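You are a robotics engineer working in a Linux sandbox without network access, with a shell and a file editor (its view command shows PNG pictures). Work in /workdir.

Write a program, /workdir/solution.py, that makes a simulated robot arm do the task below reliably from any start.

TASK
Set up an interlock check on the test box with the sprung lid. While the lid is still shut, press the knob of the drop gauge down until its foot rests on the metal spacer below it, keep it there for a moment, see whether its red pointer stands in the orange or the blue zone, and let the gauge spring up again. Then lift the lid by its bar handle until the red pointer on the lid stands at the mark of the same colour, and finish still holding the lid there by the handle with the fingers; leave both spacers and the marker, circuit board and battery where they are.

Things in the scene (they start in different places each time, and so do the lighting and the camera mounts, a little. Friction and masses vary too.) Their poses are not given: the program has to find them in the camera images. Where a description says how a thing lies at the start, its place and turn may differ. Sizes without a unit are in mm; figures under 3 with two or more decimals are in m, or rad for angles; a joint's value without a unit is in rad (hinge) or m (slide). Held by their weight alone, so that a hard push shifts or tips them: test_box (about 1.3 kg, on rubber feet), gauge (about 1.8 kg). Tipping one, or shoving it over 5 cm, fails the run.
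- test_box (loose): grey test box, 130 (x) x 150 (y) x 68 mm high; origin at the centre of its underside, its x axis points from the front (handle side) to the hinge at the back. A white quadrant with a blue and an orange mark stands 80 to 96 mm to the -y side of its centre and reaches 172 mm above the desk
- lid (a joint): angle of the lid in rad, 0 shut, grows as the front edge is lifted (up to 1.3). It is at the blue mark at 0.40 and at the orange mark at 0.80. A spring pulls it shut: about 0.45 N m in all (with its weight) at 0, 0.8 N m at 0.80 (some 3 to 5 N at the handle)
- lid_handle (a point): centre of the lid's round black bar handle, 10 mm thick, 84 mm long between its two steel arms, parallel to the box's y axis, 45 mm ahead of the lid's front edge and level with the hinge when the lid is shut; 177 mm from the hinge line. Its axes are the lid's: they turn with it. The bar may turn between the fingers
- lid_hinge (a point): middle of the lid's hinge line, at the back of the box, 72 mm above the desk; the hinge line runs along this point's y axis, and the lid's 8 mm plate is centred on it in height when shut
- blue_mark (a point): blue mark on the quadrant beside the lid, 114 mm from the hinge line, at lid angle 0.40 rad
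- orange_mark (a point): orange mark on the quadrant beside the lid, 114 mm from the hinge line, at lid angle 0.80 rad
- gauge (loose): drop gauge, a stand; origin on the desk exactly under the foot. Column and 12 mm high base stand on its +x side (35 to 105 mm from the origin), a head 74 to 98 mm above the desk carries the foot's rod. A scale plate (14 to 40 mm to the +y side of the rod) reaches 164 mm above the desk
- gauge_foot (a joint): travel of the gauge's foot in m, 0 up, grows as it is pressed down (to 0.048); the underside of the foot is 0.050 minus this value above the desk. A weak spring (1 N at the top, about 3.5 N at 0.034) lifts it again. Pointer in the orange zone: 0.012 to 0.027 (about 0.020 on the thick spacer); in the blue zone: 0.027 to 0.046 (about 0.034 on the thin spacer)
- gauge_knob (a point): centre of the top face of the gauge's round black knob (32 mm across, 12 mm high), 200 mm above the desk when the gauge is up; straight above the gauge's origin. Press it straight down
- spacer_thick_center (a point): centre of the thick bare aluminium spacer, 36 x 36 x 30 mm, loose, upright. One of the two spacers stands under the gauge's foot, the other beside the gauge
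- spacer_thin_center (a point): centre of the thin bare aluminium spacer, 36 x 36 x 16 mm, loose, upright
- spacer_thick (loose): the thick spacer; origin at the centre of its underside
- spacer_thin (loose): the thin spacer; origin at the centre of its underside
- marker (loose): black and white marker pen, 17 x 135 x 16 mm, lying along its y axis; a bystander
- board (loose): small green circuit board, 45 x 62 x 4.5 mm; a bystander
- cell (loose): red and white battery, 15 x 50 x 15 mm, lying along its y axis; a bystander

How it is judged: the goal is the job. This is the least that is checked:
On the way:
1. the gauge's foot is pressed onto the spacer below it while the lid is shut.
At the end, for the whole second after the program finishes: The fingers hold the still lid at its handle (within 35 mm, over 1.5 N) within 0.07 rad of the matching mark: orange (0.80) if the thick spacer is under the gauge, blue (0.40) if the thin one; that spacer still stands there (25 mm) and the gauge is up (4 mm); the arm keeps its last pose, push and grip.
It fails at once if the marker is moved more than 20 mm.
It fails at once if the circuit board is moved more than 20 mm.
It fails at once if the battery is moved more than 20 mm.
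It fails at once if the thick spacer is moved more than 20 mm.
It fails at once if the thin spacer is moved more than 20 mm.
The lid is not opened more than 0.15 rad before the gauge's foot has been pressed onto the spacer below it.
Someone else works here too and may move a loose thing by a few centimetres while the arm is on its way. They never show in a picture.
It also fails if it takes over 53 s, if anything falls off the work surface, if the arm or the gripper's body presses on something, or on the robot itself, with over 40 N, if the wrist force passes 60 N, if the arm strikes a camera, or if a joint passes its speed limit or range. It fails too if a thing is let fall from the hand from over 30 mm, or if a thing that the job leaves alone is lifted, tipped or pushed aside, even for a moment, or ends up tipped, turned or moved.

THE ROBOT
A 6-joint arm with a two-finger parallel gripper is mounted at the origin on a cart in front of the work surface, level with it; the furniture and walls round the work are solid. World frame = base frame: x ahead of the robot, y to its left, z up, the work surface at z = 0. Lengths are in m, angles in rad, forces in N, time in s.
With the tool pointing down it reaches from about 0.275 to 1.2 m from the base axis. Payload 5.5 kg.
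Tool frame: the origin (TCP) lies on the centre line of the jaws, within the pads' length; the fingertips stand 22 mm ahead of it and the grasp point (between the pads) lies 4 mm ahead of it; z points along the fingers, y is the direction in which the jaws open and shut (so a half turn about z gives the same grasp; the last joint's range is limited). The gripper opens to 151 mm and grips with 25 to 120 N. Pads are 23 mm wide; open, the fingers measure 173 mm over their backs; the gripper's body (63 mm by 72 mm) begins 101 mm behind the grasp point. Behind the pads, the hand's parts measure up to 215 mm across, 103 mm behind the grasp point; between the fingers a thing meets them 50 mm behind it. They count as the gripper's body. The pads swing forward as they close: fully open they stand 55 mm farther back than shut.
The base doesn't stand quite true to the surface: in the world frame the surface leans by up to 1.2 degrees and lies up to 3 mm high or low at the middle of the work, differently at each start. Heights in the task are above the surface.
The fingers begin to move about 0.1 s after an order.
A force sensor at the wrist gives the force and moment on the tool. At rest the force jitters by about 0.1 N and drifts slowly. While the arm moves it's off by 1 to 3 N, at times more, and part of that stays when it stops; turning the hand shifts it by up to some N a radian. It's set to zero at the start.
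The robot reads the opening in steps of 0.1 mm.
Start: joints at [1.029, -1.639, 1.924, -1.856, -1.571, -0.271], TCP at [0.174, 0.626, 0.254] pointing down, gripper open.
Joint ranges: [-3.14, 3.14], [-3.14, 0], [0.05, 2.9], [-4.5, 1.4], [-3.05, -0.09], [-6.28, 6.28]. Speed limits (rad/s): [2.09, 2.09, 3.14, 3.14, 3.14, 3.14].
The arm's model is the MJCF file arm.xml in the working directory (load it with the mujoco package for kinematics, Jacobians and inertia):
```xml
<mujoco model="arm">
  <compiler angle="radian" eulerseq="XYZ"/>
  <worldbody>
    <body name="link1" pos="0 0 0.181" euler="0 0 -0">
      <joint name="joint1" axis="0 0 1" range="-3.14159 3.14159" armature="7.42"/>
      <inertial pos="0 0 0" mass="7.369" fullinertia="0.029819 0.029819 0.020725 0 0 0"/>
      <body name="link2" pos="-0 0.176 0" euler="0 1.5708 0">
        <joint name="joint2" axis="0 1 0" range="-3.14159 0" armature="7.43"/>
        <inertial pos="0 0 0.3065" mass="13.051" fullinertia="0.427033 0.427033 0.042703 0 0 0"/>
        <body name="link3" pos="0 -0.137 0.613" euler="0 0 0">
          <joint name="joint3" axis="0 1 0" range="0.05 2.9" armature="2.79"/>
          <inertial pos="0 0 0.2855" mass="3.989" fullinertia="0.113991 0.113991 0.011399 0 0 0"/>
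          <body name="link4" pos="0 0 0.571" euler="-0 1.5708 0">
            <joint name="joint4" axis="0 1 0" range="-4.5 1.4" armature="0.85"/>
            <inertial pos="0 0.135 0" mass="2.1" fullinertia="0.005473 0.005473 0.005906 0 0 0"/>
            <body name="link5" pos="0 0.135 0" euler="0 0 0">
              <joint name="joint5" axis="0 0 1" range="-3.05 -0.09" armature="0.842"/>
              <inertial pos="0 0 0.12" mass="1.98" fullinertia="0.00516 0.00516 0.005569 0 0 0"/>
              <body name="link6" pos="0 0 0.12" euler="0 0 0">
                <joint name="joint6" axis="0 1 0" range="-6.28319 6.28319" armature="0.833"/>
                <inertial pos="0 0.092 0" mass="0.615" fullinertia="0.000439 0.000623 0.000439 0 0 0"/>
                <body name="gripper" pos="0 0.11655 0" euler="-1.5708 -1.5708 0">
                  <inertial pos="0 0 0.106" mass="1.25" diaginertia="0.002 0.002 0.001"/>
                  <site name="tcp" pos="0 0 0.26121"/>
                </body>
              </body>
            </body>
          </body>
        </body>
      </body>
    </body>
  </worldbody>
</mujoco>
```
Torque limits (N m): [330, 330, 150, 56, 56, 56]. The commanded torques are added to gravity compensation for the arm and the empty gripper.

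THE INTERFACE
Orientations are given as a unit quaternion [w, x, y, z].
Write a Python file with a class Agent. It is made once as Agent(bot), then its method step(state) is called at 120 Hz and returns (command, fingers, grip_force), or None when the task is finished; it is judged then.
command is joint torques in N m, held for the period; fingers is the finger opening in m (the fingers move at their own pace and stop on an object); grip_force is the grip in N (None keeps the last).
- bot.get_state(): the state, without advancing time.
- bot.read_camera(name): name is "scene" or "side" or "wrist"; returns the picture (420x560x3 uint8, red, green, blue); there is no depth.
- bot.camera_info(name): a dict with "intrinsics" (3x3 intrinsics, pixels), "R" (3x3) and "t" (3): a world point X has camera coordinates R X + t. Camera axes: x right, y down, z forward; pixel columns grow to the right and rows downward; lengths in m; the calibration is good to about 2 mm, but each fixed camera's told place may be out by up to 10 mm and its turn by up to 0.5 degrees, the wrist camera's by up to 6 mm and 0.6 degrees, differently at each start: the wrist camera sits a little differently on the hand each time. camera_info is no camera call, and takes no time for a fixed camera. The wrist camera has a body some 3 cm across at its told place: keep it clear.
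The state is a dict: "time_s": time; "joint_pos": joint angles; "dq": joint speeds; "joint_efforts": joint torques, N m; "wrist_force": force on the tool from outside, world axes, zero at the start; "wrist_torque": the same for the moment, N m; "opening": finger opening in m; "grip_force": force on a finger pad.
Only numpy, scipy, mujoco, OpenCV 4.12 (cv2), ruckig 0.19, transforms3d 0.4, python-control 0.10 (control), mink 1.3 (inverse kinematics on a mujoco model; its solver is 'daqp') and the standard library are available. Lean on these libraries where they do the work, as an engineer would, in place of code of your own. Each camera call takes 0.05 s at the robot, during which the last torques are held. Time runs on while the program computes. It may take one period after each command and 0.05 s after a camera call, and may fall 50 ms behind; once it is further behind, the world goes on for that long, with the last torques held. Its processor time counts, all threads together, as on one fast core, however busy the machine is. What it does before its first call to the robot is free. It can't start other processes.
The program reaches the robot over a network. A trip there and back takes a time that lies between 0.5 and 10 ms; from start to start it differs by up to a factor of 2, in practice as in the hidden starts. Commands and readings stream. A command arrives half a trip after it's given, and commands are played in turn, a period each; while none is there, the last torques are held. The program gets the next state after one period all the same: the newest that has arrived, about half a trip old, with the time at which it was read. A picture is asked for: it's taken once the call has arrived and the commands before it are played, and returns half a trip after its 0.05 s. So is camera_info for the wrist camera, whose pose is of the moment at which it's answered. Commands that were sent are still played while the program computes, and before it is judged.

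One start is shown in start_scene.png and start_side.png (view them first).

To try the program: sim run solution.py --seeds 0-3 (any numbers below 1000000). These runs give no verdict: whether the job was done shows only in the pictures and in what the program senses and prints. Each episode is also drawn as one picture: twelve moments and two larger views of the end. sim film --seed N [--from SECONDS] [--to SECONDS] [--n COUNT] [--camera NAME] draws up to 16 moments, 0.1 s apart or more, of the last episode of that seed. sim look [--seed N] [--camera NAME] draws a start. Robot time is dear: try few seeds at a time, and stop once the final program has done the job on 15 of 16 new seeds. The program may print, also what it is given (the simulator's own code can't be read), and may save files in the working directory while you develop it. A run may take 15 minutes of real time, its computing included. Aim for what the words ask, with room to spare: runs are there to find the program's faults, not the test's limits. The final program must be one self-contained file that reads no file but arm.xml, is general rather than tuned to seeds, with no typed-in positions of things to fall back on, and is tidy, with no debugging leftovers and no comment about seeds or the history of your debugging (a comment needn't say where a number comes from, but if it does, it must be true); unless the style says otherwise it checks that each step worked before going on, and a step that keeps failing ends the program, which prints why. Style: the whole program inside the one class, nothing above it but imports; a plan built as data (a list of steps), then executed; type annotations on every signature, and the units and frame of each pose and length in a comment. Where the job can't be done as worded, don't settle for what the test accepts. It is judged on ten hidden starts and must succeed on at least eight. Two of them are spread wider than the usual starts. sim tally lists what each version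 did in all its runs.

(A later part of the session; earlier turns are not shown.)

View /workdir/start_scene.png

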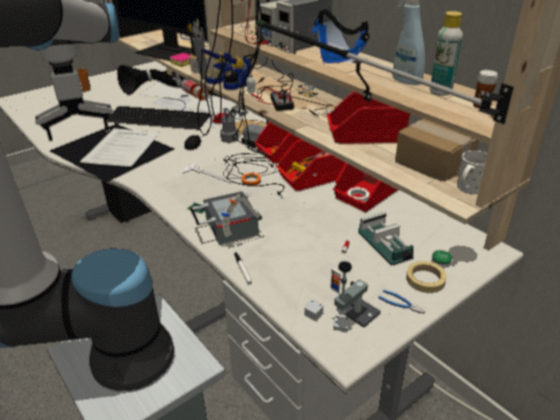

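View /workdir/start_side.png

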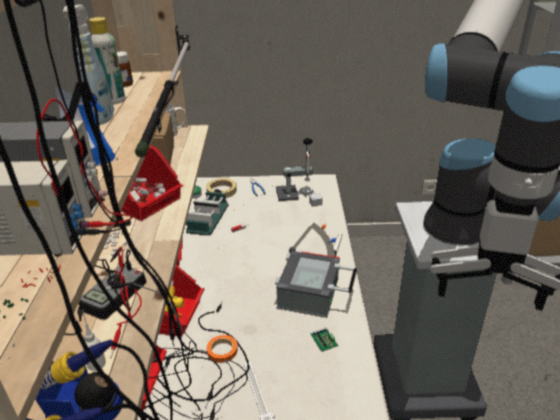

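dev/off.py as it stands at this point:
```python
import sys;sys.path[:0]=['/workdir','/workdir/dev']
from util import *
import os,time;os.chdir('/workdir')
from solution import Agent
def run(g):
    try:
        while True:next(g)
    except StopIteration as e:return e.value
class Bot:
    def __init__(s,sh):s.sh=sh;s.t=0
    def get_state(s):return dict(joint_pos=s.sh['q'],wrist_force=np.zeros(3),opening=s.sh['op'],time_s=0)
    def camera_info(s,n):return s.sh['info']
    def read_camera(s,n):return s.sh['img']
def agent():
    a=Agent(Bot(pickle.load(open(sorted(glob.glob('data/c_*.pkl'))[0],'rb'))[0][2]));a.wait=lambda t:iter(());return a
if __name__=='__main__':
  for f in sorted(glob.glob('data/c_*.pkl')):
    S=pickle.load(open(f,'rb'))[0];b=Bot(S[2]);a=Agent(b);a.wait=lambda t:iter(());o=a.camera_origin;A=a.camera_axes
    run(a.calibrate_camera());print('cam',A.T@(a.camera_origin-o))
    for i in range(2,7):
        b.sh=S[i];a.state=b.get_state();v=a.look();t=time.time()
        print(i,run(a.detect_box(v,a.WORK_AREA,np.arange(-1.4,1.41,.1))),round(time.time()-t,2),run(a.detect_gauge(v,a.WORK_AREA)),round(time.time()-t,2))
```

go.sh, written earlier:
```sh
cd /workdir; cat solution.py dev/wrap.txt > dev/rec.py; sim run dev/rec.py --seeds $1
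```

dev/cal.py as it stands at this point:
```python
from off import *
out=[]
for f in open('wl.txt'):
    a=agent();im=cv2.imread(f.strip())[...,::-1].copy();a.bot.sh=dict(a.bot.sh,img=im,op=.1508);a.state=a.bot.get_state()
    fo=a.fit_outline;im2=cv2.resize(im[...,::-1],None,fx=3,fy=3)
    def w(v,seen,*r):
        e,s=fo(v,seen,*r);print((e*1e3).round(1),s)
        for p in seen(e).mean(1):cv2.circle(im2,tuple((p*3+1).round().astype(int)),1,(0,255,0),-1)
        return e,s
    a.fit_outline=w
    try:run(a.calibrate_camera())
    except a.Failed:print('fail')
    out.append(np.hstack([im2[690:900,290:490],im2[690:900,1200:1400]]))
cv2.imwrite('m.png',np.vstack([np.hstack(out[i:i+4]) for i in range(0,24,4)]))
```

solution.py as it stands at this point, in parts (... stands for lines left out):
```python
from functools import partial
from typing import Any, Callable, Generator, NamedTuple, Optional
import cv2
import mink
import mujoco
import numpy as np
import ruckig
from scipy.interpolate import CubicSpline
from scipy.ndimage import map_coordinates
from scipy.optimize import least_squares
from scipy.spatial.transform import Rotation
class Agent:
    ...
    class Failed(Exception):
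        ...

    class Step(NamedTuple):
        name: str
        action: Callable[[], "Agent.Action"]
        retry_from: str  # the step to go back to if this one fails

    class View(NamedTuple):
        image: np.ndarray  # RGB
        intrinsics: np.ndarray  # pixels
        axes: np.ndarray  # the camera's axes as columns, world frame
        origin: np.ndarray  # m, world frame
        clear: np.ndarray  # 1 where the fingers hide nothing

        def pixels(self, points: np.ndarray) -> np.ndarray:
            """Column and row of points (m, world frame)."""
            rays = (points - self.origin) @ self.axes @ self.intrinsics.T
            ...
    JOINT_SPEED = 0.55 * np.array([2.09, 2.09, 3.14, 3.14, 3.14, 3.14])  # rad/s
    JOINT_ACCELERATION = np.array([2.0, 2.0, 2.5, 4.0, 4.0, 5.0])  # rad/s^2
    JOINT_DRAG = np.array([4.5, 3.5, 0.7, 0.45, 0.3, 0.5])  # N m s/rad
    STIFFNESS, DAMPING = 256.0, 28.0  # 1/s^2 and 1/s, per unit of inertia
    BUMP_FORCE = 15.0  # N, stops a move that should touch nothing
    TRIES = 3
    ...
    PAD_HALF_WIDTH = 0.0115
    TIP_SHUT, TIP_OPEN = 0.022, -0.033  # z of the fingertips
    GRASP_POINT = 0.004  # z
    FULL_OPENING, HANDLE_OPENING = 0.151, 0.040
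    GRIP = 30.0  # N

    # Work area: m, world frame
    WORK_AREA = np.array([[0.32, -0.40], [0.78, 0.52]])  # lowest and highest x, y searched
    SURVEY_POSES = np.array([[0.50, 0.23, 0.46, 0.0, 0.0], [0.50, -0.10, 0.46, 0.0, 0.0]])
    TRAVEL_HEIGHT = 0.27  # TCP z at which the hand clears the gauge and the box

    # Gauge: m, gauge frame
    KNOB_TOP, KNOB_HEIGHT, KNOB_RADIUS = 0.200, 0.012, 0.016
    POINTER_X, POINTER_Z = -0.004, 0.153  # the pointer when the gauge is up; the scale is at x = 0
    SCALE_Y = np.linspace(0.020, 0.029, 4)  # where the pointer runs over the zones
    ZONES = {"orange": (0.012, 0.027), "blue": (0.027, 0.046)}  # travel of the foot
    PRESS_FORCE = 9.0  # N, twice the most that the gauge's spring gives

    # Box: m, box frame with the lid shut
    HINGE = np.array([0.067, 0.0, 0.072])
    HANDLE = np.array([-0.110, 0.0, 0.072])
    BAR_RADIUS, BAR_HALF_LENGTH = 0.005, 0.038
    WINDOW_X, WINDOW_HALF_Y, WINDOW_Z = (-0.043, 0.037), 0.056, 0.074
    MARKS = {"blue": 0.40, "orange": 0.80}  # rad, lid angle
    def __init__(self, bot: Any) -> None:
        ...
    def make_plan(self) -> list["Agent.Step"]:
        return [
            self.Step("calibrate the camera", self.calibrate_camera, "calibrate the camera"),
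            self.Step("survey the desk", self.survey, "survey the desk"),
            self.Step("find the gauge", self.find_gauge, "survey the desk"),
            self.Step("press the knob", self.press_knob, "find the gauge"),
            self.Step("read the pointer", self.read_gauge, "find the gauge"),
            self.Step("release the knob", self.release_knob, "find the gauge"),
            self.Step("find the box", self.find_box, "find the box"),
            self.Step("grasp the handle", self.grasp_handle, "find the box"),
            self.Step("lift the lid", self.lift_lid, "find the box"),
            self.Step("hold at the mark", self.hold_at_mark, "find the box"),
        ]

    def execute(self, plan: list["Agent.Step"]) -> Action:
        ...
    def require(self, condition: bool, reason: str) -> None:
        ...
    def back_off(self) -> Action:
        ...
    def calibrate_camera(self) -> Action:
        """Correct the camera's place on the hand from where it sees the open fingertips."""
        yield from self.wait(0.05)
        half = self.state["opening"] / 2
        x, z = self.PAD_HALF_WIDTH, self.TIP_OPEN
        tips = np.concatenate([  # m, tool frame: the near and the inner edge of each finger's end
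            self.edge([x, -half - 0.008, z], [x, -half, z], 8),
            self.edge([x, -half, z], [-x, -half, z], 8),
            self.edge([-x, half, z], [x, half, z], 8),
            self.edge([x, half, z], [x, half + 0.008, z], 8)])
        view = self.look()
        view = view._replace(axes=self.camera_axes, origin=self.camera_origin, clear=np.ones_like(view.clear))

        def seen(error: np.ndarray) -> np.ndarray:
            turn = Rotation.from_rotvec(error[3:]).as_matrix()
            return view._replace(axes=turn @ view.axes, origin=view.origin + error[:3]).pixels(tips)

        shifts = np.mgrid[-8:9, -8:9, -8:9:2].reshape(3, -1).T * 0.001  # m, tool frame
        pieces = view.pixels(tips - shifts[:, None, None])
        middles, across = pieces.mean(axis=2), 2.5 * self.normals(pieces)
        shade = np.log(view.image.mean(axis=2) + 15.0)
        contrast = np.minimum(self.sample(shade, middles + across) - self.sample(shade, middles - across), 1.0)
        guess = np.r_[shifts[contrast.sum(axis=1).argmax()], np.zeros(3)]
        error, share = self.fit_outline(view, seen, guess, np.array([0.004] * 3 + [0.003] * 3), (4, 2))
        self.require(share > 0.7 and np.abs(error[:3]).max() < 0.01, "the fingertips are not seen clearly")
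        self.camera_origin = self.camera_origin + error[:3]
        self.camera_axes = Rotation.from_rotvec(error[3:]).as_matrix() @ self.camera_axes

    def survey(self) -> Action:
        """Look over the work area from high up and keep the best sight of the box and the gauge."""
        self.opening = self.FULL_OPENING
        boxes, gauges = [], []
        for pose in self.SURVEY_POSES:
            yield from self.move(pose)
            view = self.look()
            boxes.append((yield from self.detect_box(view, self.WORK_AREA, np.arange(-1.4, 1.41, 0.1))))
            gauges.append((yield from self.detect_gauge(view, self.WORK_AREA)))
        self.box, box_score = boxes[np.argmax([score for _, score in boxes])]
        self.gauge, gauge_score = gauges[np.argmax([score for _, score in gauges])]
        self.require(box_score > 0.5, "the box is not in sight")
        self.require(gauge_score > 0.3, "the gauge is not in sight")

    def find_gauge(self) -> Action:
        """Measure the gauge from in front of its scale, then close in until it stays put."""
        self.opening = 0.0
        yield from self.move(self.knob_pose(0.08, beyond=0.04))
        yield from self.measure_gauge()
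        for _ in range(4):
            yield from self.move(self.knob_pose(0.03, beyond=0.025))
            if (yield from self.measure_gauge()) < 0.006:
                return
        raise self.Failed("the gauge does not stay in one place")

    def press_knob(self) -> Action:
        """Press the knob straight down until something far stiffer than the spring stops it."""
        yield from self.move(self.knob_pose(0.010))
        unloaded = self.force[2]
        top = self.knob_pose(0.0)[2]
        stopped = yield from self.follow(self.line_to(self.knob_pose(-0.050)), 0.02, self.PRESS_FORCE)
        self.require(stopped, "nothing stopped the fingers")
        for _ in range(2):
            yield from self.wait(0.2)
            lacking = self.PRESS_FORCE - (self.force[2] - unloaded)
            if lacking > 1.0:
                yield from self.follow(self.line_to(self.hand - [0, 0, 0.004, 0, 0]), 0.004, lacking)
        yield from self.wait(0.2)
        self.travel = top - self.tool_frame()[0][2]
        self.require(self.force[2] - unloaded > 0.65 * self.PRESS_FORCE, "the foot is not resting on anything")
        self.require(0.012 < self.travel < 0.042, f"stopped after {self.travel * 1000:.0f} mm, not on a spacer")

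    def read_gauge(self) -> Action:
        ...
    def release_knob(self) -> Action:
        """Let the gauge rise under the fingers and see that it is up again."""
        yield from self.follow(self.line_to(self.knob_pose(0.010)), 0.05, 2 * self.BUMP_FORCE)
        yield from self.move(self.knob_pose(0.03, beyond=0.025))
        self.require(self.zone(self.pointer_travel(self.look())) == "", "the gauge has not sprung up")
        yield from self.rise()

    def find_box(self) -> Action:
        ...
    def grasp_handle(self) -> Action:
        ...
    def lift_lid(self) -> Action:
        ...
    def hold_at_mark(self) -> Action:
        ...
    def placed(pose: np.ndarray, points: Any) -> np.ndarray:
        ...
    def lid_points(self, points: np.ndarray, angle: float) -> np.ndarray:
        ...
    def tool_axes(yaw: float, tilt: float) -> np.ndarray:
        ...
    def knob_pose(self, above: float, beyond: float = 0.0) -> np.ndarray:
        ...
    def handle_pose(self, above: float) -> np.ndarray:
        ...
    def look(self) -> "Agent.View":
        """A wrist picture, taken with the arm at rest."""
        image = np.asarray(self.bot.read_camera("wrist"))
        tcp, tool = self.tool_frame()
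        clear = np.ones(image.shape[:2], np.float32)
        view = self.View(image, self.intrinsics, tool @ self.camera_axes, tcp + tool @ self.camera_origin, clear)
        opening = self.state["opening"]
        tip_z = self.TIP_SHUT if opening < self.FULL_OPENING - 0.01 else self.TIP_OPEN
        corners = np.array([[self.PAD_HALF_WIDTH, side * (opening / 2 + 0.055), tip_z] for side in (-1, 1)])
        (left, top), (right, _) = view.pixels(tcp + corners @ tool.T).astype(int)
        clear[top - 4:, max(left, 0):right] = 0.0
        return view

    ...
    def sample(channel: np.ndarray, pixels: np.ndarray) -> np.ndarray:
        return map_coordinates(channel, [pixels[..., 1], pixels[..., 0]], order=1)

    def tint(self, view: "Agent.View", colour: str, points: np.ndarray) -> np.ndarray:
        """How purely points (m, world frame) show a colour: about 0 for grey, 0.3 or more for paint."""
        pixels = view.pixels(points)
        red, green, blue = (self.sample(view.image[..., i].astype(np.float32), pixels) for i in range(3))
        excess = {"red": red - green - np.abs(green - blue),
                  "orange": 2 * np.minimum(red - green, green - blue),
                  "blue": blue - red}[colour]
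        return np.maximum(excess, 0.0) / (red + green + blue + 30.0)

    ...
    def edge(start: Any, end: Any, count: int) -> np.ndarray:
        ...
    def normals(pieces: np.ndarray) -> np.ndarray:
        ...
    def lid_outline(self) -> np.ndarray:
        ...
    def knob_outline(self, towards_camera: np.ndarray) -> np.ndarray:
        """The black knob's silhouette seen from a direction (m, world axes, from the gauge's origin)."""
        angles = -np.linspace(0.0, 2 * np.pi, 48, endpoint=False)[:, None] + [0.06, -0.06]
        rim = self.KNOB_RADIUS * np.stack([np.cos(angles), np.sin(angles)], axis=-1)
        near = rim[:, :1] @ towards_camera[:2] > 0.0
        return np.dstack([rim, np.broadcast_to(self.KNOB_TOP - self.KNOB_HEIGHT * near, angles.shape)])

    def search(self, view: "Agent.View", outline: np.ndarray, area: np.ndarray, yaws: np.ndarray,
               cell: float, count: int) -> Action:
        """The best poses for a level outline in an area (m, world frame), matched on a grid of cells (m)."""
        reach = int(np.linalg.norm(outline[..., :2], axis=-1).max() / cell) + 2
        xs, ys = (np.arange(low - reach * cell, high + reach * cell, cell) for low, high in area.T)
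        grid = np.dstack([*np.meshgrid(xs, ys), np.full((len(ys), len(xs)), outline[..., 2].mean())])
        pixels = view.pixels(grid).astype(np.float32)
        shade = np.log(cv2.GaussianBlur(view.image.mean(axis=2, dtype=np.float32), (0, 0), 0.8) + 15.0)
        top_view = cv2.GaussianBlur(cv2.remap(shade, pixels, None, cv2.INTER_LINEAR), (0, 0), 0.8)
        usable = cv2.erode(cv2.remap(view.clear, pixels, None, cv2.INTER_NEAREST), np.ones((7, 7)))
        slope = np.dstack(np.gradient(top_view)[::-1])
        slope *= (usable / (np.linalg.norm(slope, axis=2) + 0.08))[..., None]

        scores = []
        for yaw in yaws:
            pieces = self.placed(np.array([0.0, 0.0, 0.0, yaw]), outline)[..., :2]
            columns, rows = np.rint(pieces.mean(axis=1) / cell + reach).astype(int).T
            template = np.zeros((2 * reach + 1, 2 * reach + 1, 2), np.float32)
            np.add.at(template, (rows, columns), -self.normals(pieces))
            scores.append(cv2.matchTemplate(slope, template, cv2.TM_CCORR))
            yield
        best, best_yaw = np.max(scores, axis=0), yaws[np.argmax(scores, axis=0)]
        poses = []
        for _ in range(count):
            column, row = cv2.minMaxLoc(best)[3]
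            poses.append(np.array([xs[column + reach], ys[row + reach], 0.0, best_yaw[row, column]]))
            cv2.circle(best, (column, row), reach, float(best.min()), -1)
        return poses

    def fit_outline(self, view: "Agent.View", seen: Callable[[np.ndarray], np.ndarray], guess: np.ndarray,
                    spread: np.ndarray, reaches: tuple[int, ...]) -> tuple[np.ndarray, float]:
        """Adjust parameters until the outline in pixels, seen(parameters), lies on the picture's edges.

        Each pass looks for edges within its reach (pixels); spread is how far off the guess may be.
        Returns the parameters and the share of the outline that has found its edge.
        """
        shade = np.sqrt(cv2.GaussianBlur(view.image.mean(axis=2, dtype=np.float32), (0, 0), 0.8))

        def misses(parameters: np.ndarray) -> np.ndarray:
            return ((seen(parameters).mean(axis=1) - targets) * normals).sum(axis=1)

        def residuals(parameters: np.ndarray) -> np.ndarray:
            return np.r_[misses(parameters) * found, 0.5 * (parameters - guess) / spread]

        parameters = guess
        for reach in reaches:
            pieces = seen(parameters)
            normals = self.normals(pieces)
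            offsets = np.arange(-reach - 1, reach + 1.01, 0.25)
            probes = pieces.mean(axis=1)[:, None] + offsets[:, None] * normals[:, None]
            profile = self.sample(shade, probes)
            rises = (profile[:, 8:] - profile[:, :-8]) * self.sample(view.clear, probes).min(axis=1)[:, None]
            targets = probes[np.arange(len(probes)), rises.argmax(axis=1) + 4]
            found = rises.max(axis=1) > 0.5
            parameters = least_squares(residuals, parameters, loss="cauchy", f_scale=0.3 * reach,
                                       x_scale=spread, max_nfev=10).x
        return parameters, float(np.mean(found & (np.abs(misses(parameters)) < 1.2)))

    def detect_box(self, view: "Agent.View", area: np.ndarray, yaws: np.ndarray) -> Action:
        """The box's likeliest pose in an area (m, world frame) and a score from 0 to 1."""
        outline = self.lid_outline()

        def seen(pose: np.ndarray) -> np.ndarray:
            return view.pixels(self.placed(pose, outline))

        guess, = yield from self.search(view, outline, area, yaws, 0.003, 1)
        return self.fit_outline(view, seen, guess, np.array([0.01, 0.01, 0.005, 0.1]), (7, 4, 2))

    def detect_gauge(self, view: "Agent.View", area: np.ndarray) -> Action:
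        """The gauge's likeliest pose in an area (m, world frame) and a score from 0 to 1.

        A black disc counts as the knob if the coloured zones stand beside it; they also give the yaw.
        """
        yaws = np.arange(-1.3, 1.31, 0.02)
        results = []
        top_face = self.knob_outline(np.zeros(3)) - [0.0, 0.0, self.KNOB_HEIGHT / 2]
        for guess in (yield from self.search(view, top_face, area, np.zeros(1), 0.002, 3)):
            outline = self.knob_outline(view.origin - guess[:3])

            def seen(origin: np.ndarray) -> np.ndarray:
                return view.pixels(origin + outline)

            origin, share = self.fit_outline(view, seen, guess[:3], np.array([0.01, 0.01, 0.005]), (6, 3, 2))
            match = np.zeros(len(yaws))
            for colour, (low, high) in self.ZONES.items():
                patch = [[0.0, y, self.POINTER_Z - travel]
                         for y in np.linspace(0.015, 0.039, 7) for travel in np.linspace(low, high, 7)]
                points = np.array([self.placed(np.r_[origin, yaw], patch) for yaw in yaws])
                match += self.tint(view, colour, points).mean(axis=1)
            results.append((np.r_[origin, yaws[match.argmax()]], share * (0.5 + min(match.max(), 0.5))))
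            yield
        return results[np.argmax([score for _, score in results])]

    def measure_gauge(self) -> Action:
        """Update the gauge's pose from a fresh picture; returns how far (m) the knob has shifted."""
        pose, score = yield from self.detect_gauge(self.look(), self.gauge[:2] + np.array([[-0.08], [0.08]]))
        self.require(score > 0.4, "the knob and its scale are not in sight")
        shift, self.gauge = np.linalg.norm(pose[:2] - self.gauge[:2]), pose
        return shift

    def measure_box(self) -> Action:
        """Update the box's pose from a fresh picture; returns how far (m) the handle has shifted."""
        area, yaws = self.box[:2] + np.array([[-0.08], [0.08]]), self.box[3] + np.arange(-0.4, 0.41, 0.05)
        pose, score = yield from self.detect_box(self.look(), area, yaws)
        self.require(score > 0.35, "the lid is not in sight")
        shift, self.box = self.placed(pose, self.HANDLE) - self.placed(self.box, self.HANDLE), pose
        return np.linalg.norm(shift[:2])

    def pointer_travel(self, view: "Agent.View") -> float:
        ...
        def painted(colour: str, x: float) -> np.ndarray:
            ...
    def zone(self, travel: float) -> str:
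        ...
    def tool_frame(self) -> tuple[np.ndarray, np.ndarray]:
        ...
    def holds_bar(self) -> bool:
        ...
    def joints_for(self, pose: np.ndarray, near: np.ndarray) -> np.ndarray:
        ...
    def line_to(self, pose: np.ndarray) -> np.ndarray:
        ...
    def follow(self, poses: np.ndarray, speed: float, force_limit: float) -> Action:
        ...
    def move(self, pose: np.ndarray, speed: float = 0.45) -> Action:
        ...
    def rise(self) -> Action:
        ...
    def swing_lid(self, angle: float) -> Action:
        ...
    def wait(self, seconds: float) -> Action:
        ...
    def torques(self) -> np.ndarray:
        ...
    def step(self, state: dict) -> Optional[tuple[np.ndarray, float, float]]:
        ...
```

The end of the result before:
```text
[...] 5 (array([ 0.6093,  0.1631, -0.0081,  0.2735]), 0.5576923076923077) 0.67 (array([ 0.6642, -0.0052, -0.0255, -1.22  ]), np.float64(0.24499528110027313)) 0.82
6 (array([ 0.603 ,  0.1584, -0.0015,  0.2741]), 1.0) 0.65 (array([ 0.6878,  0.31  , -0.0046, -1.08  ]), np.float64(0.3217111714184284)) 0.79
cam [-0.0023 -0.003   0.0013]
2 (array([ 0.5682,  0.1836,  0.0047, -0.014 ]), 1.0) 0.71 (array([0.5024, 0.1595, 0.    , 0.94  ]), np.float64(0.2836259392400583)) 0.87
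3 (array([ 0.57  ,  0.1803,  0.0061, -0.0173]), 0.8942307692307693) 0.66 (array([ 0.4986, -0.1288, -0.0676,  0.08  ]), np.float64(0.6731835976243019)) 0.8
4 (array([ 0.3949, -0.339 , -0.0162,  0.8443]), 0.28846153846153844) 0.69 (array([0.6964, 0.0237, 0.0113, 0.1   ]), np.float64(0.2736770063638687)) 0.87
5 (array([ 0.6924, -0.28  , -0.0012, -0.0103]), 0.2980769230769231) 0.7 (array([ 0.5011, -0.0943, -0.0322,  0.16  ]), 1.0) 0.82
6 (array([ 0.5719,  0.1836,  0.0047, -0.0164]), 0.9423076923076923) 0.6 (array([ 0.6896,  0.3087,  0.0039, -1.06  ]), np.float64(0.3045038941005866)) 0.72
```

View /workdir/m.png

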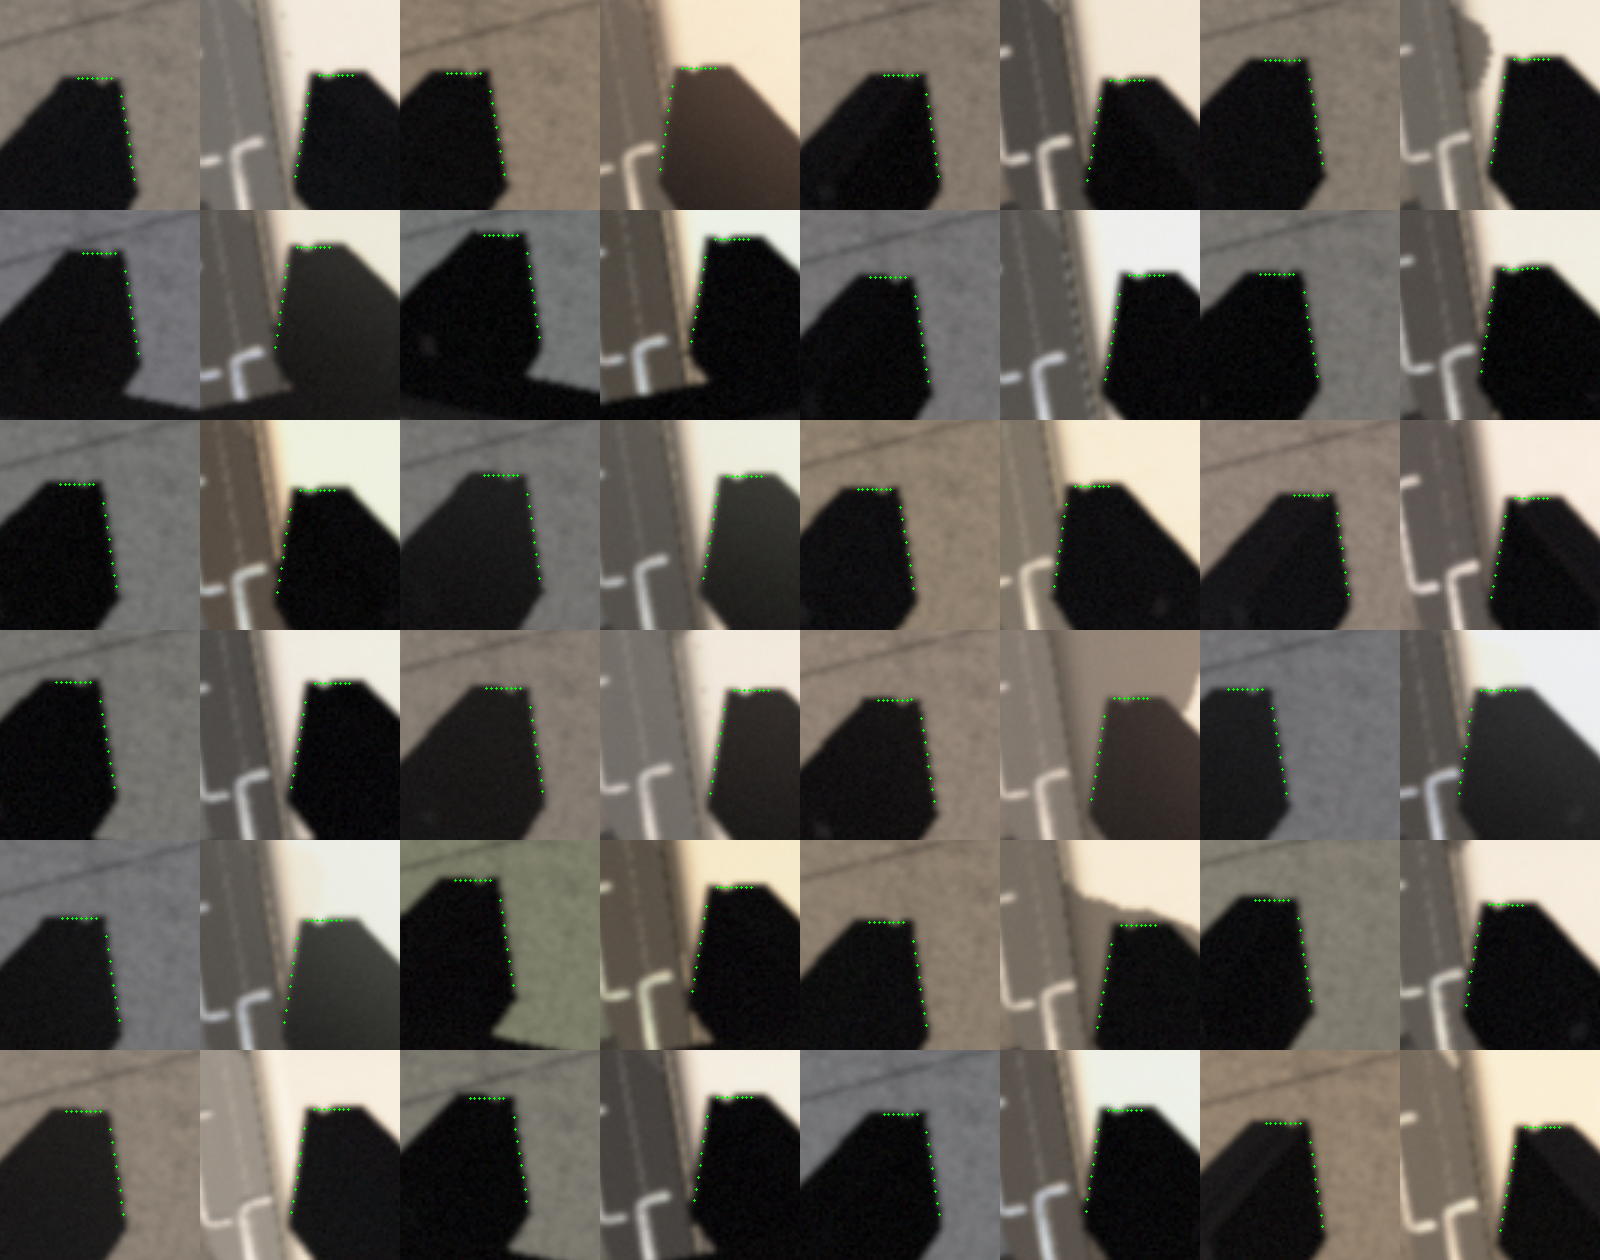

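```bash
cd /workdir; python - <<'E'
s=open('solution.py').read()
def rep(a,b):
    global s
    assert a in s,a
    s=s.replace(a,b)
rep('''        image: np.ndarray  # RGB
''','''        image: np.ndarray  # RGB
        grey: np.ndarray  # slightly blurred
''')
rep('''        view = self.View(image, self.intrinsics, tool @ self.camera_axes, tcp + tool @ self.camera_origin, clear)
''','''        grey = cv2.GaussianBlur(image.mean(axis=2, dtype=np.float32), (0, 0), 0.7)
        view = self.View(image, grey, self.intrinsics, tool @ self.camera_axes, tcp + tool @ self.camera_origin, clear)
''')
rep("shade = np.log(view.image.mean(axis=2) + 15.0)","shade = np.log(view.grey + 15.0)")
rep("shade = np.log(cv2.GaussianBlur(view.image.mean(axis=2, dtype=np.float32), (0, 0), 0.8) + 15.0)","shade = np.log(view.grey + 15.0)")
rep("pixels[..., 0]], order=1)","pixels[..., 0]], np.float32, order=1)")
rep("view.image[..., i].astype(np.float32)","view.image[..., i]")
rep('''        shade = np.sqrt(cv2.GaussianBlur(view.image.mean(axis=2, dtype=np.float32), (0, 0), 0.8))

''','')
rep('''            profile = self.sample(shade, probes)
            rises = (profile[:, 8:] - profile[:, :-8]) * self.sample(view.clear, probes).min(axis=1)[:, None]
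            targets = probes[np.arange(len(probes)), rises.argmax(axis=1) + 4]
            found = rises.max(axis=1) > 0.5
''','''            profile = self.sample(view.grey, probes)
            rises = profile[:, 8:] - profile[:, :-8]
            targets = probes[np.arange(len(probes)), rises.argmax(axis=1) + 4]
            found = (rises.max(axis=1) > 8.0) & (self.sample(view.clear, probes).min(axis=1) > 0.5)
''')
rep('''max_nfev=10).x
''','''max_nfev=10).x
            yield
''')
rep("reaches: tuple[int, ...]) -> tuple[np.ndarray, float]:","reaches: tuple[int, ...]) -> Action:")
rep("error, share = self.fit_outline","error, share = yield from self.fit_outline")
rep("return self.fit_outline(view, seen, guess, np.array([0.01, 0.01, 0.005, 0.1]), (7, 4, 2))","return (yield from self.fit_outline(view, seen, guess, np.array([0.01, 0.01, 0.005, 0.1]), (7, 4, 2)))")
rep("origin, share = self.fit_outline(view, seen, guess[:3], np.array([0.01, 0.01, 0.005]), (6, 3, 2))","origin, share = yield from self.fit_outline(view, seen, guess[:3], np.array([0.01, 0.01, 0.005]), (5, 3, 2))")
a=s.index("        slope = np.dstack(np.gradient");b=s.index("        poses = []\n")
s=s[:a]+'''        slope = np.array(np.gradient(top_view)[::-1])
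        slope *= usable / (np.hypot(*slope) + 0.08)
        yield

        height, width = len(ys) - 2 * reach, len(xs) - 2 * reach
        best, best_yaw = np.full((height, width), -np.inf, np.float32), np.zeros((height, width))
        for yaw in yaws:
            pieces = self.placed(np.array([0.0, 0.0, 0.0, yaw]), outline)[..., :2]
            score = np.zeros_like(best)
            for (column, row), normal in zip(np.rint(pieces.mean(axis=1) / cell + reach).astype(int),
                                             -self.normals(pieces)):  # the grid is a mirrored picture
                for part, weight in zip(slope, normal):
                    cv2.scaleAdd(part[row:row + height, column:column + width], weight, score, score)
            best_yaw[score > best] = yaw
            best = np.maximum(best, score)
            yield
'''+s[b:]
open('solution.py','w').write(s)
E
sed -i 's/e,s=fo(v,seen,\*r)/e,s=yield from fo(v,seen,*r)/' dev/cal.py
cat >> dev/off.py <<'E'
  b.sh=S[5];a.state=b.get_state();v=a.look();g=run(a.detect_gauge(v,a.WORK_AREA))[0]
  im=cv2.resize(v.image[...,::-1],None,fx=10,fy=10,interpolation=cv2.INTER_CUBIC)
  for p in v.pixels(g[:3]+a.knob_outline(v.origin-g[:3])).mean(1):cv2.circle(im,tuple((p*10+4.5).round().astype(int)),2,(0,255,0),-1)
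  cv2.imwrite('m.png',im[1200:2200,3200:4200])
  for gen in(a.detect_box(v,a.WORK_AREA,np.arange(-1.4,1.41,.1)),a.detect_gauge(v,a.WORK_AREA)):
    T=[time.time()]
    for _ in gen:T.append(time.time())
    print((np.diff(T)*1e3).round())
E
python dev/cal.py|tr -d '[]'|awk '{x+=$1;y+=$2;z+=$3;print $7}END{print x/NR,y/NR,z/NR}'|tr '\n' ' '; python dev/off.py
```

View /workdir/m.png

```text
0.90625 0.9375 1.0 1.0 0.96875 0.96875 0.90625 1.0 1.0 1.0 0.96875 0.96875 0.90625 0.90625 0.90625 0.96875 0.96875 0.9375 0.96875 0.96875 0.96875 1.0 1.0 0.96875 -0.025 -1.01667 2.0875 cam [ 0.0031 -0.0017 -0.    ]
2 (array([ 0.6032,  0.1574, -0.0016,  0.2772]), 0.9615384615384616) 0.1 (array([ 0.5409,  0.1415, -0.0701,  0.66  ]), np.float64(0.3107532523572445)) 0.18
3 (array([ 0.6042,  0.1583, -0.0017,  0.274 ]), 0.7403846153846154) 0.1 (array([ 0.4754,  0.3391, -0.0171,  0.6   ]), np.float64(0.3662795387208462)) 0.18
4 (array([ 0.6059,  0.1607, -0.0051,  0.2738]), 0.75) 0.11 (array([ 0.4819, -0.0196,  0.0344,  1.18  ]), np.float64(0.39055150747299194)) 0.18
5 (array([ 0.6093,  0.1635, -0.0082,  0.2733]), 0.5576923076923077) 0.09 (array([ 0.8524,  0.1195, -0.1472,  0.6   ]), np.float64(0.3567369896918535)) 0.17
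6 (array([ 0.6032,  0.1585, -0.0022,  0.2725]), 1.0) 0.09 (array([ 0.6836,  0.306 ,  0.0015, -1.06  ]), np.float64(0.3209715485572815)) 0.17
cam [-0.0024 -0.0027  0.0008]
2 (array([ 0.5688,  0.1831,  0.0037, -0.0123]), 1.0) 0.09 (array([ 0.752 ,  0.1997, -0.0466, -1.3   ]), np.float64(0.25141125203420717)) 0.17
3 (array([ 0.5713,  0.1814,  0.0037, -0.0152]), 1.0) 0.09 (array([ 0.4936, -0.1217, -0.0474,  0.04  ]), np.float64(0.6654830098462601)) 0.16
4 (array([ 0.3962, -0.3478, -0.0531,  0.8464]), 0.2980769230769231) 0.1 (array([ 0.8213,  0.0971, -0.1066,  1.22  ]), np.float64(0.35343889278980595)) 0.18
5 (array([ 0.693 , -0.2797, -0.0012, -0.0027]), 0.28846153846153844) 0.1 (array([ 0.4972, -0.096 , -0.0257,  0.12  ]), 0.9583333333333334) 0.16
6 (array([ 0.5722,  0.184 ,  0.0039, -0.0134]), 0.7788461538461539) 0.09 (array([ 0.6903,  0.3097,  0.003 , -1.06  ]), np.float64(0.2886733372385303)) 0.17
[10.  4.  4.  4.  4.  4.  4.  4.  5.  6.  5.  5.  5.  4.  4.  4.  4.  4.  4.  4.  4.  4.  4.  4.  4.  5.  4.  4.  4.  4. 12. 11. 10.]
[12.  6.  9.  4.  4. 13.  7.  6.  7. 13.  7.  7.  5. 13.]
```

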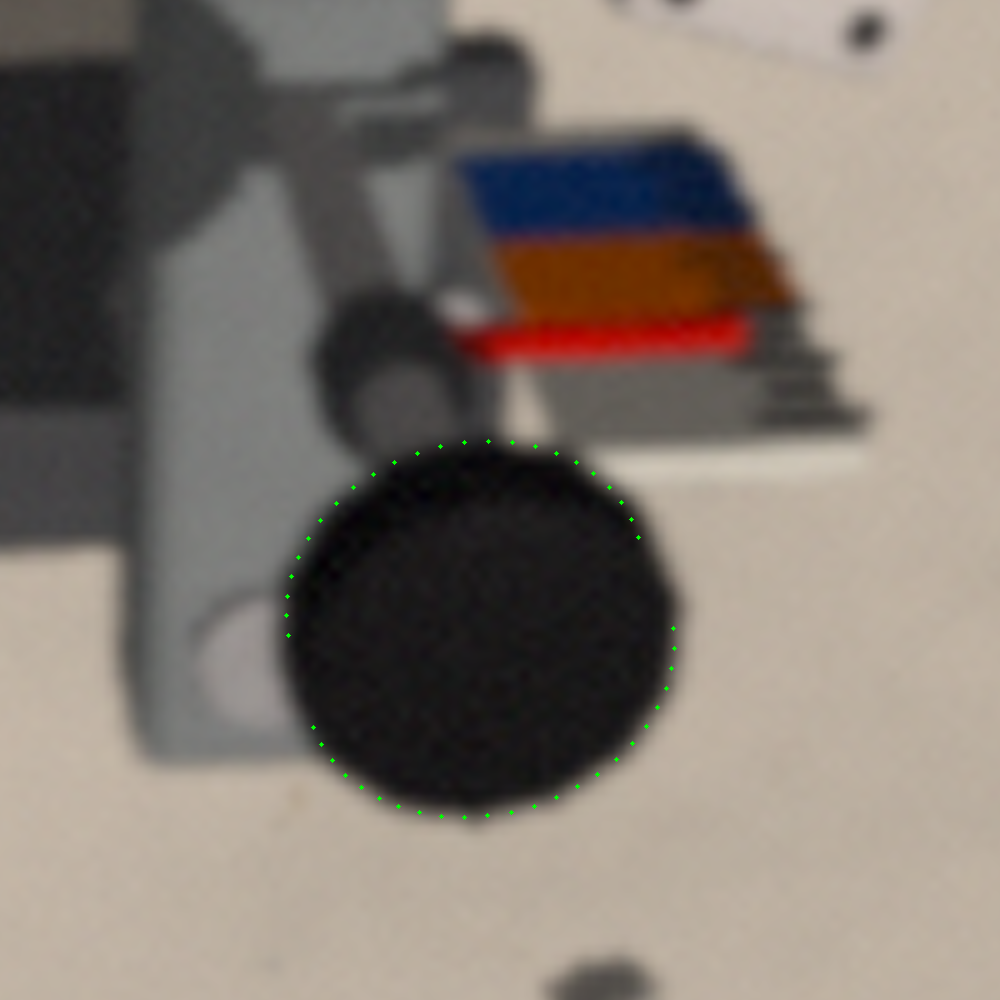

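```bash
cd /workdir; python - <<'E'
s=open('solution.py').read()
def rep(a,b):
    global s
    assert a in s,a
    s=s.replace(a,b)
def between(a,b,new):
    global s
    i=s.index(a);j=s.index(b,i);s=s[:i]+new+s[j:]
rep("    KNOB_TOP, KNOB_HEIGHT, KNOB_RADIUS = 0.200, 0.012, 0.016\n","    KNOB_TOP, KNOB_MIDDLE, KNOB_RADIUS = 0.200, 0.194, 0.016\n    KNOB_RIM = 0.006  # height of its side between the rounded edges\n")
rep('''np.broadcast_to(self.KNOB_TOP - self.KNOB_HEIGHT * near, angles.shape)])''','''np.broadcast_to(self.KNOB_MIDDLE + self.KNOB_RIM * (0.5 - near), angles.shape)])''')
between("    def find_gauge","    def press_knob",'''    def find_gauge(self) -> Action:
        """Sight the knob from straight above and from in front of the scale, and cross the two lines."""
        self.opening = 0.0
        overhead = self.gauge[:2] - (self.tool_axes(self.gauge[3], 0.0) @ self.camera_origin)[:2]
        yield from self.move(np.r_[overhead, self.TRAVEL_HEIGHT, self.gauge[3], 0.0])
        first = yield from self.sight_knob(with_scale=False)
        yield from self.move(self.knob_pose(0.05, beyond=0.03))
        second = yield from self.sight_knob(with_scale=True)
        (start, end), (other_start, other_end) = first, second
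        (along, other_along), *_ = np.linalg.lstsq(np.c_[end - start, other_start - other_end], other_start - start)
        knob = other_start + other_along * (other_end - other_start)
        gap = np.linalg.norm(start + along * (end - start) - knob)
        self.require(gap < 0.004 and abs(knob[2] - self.KNOB_MIDDLE) < 0.014, "it moved between two looks")
        self.gauge = np.r_[knob[:2], knob[2] - self.KNOB_MIDDLE, self.gauge[3]]

''')
rep('''        yield from self.move(self.knob_pose(0.010))
        unloaded''','''        yield from self.move(self.knob_pose(0.012, beyond=0.022))
        before = self.gauge
        yield from self.sight_knob(with_scale=True)
        self.require(np.linalg.norm(self.gauge[:2] - before[:2]) < 0.006, "the gauge has moved")
        yield from self.move(self.knob_pose(0.008))
        unloaded''')
rep("self.knob_pose(0.03, beyond=0.025))\n        self.require(self.zone","self.knob_pose(0.012, beyond=0.022))\n        self.require(self.zone")
rep("self.detect_gauge(view, self.WORK_AREA)","self.detect_gauge(view, self.WORK_AREA, 0.0)")
between("    def detect_gauge","    def measure_box",'''    def detect_gauge(self, view: "Agent.View", area: np.ndarray, desk: float) -> Action:
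        """The gauge's likeliest pose in an area and at a desk height (m, world frame), and a score from 0 to 1.

        A black disc scores up to a half; the rest is for the coloured zones beside it, which give the yaw.
        """
        yaws = np.arange(-1.3, 1.31, 0.02)
        turns = Rotation.from_euler("z", yaws[:, None]).as_matrix()
        lift = np.array([0.0, 0.0, desk])
        results = []
        for guess in (yield from self.search(view, self.knob_outline(np.zeros(3)) + lift, area, np.zeros(1), 0.002, 3)):
            outline = self.knob_outline(view.origin - guess[:3])

            def seen(place: np.ndarray) -> np.ndarray:
                return view.pixels(np.r_[place, desk] + outline)

            place, share = yield from self.fit_outline(view, seen, guess[:2], np.full(2, 0.01), (4, 2))
            match = np.zeros(len(yaws))
            for colour, (low, high) in self.ZONES.items():
                patch = np.array([[0.0, y, self.POINTER_Z - travel]
                                  for y in np.linspace(0.015, 0.039, 7) for travel in np.linspace(low, high, 7)])
                match += self.tint(view, colour, np.r_[place, desk] + patch @ turns.transpose(0, 2, 1)).mean(axis=1)
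            results.append((np.r_[place, desk, yaws[match.argmax()]], share * (0.5 + min(match.max(), 0.5))))
            yield
        return results[np.argmax([score for _, score in results])]

    def sight_knob(self, with_scale: bool) -> Action:
        """Update the gauge's pose from a fresh picture; returns the camera's and the knob's place (m, world frame)."""
        view = self.look()
        pose, score = yield from self.detect_gauge(view, self.gauge[:2] + np.array([[-0.08], [0.08]]), self.gauge[2])
        self.require(score > (0.4 if with_scale else 0.3), "the gauge is not in sight")
        self.gauge = pose if with_scale else np.r_[pose[:3], self.gauge[3]]
        return view.origin, self.placed(pose, [0.0, 0.0, self.KNOB_MIDDLE])

''')
rep('''self.Step("find the gauge", self.find_gauge, "survey the desk")''','''self.Step("find the gauge", self.find_gauge, "survey the desk")''')
open('solution.py','w').write(s)
E
sed -i 's/a.detect_gauge(v,a.WORK_AREA)/a.detect_gauge(v,a.WORK_AREA,0.)/g' dev/off.py; python dev/off.py
cat > dev/show.py <<'E'
from off import *
def load(f):
    D=pickle.load(open(f,'rb'))
    for v in D['views']:v['view']=Agent.View(*v['view']);v['view']=v['view']._replace(clear=v['view'].clear.astype('f4'))
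    return D
def draw(a,v):
    w=v['view'];im=w.image[...,::-1].copy()
    if 'dbox' in v:
        for p in w.pixels(a.placed(v['dbox'][0],a.lid_outline())).mean(1):cv2.circle(im,tuple(p.round().astype(int)),0,(0,255,0),-1)
    if 'dgauge' in v:
        g=v['dgauge'][0]
        for p in np.r_[w.pixels(g[:3]+a.knob_outline(w.origin-g[:3])).mean(1),w.pixels(a.placed(g,[[0,y,z] for y in(.014,.04) for z in(.107,.126,.141)]))]:cv2.circle(im,tuple(p.round().astype(int)),0,(0,255,0),-1)
    cv2.putText(im,'%s %.1f'%(v['step'],v['t']),(5,15),0,.5,(255,0,255));return im
if __name__=='__main__':
    a=agent();D=load(sys.argv[1]);ims=[]
    for v in D['views'][1:]:
        print(v['step'],round(v['t'],1),v.get('dbox',''),v.get('dgauge',''));ims.append(draw(a,v))
    ims+=[D['fixed'][c][0][...,::-1] for c in('scene','side')]
    while len(ims)%4:ims.append(ims[0]*0)
    cv2.imwrite('m.png',np.vstack([np.hstack(ims[i:i+4]) for i in range(0,len(ims),4)]))
E
sh dev/go.sh 0-1
```

```text
cam [ 0.0031 -0.0017 -0.    ]
2 (array([ 0.6032,  0.1574, -0.0016,  0.2772]), 0.9615384615384616) 0.14 (array([0.5281, 0.167 , 0.    , 0.58  ]), np.float64(0.24960896000266075)) 0.21
3 (array([ 0.6042,  0.1583, -0.0017,  0.274 ]), 0.7403846153846154) 0.14 (array([0.4524, 0.1311, 0.    , 0.84  ]), np.float64(0.3057310706935823)) 0.21
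4 (array([ 0.6059,  0.1607, -0.0051,  0.2738]), 0.75) 0.14 (array([ 0.696 ,  0.0266,  0.    , -0.1   ]), np.float64(0.3067785369542738)) 0.21
5 (array([ 0.6093,  0.1635, -0.0082,  0.2733]), 0.5576923076923077) 0.14 (array([ 0.6251,  0.0277,  0.    , -1.08  ]), np.float64(0.25788260251283646)) 0.21
6 (array([ 0.6032,  0.1585, -0.0022,  0.2725]), 1.0) 0.13 (array([ 0.6826,  0.305 ,  0.    , -1.04  ]), np.float64(0.36538070999085903)) 0.17
cam [-0.0024 -0.0027  0.0008]
2 (array([ 0.5688,  0.1831,  0.0037, -0.0123]), 1.0) 0.09 (array([0.7192, 0.2094, 0.    , 1.1   ]), np.float64(0.25065561415006715)) 0.13
3 (array([ 0.5713,  0.1814,  0.0037, -0.0152]), 1.0) 0.09 (array([ 0.481 , -0.1042,  0.    ,  0.02  ]), np.float64(0.5683938662211101)) 0.13
4 (array([ 0.3962, -0.3478, -0.0531,  0.8464]), 0.2980769230769231) 0.1 (array([0.7056, 0.0291, 0.    , 0.04  ]), np.float64(0.3192804769302408)) 0.15
5 (array([ 0.693 , -0.2797, -0.0012, -0.0027]), 0.28846153846153844) 0.12 (array([ 0.4808, -0.1032,  0.    ,  0.    ]), 0.9583333333333334) 0.16
6 (array([ 0.5722,  0.184 ,  0.0039, -0.0134]), 0.7788461538461539) 0.1 (array([ 0.6899,  0.3091,  0.    , -1.02  ]), np.float64(0.38619056437164545)) 0.14
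[10.  4.  4.  4.  4.  3.  3.  4.  4.  4.  4.  4.  4.  4.  4.  4.  4.  4.  4.  4.  3.  6.  6.  4.  4.  4.  4.  4.  4.  4. 11. 12. 10.]
[12.  4.  8.  5.  4.  8.  8.  4.  5.  4.  4.]
seed 0: ran (27.69 s, 0.25 s of it while the program computed)
  peaks (forces smoothed over 0.04 s; joint_speed as a share of its limit): {'wrist_N': 10.76, 'joint_speed': 0.55}
  printed:
    Gauge reads blue: pointer seen at 34.5 mm, knob pressed by 34.6 mm
    Done: holding the lid at the blue mark
    data/r_21755128.pkl cam [ 2.4 -2.4  2.8]
seed 1: ran (28.23 s, 0.12 s of it while the program computed)
  peaks (forces smoothed over 0.04 s; joint_speed as a share of its limit): {'wrist_N': 10.33, 'joint_speed': 0.55}
  printed:
    Gauge reads orange: pointer seen at 20.5 mm, knob pressed by 21.2 mm
    Done: holding the lid at the orange mark
    data/r_21755424.pkl cam [1.7 3.2 1.6]
seed 0 drawn, picture: /workdir/pics/film_5_0.png
seed 1 drawn, picture: /workdir/pics/film_5_1.png
2 run
```

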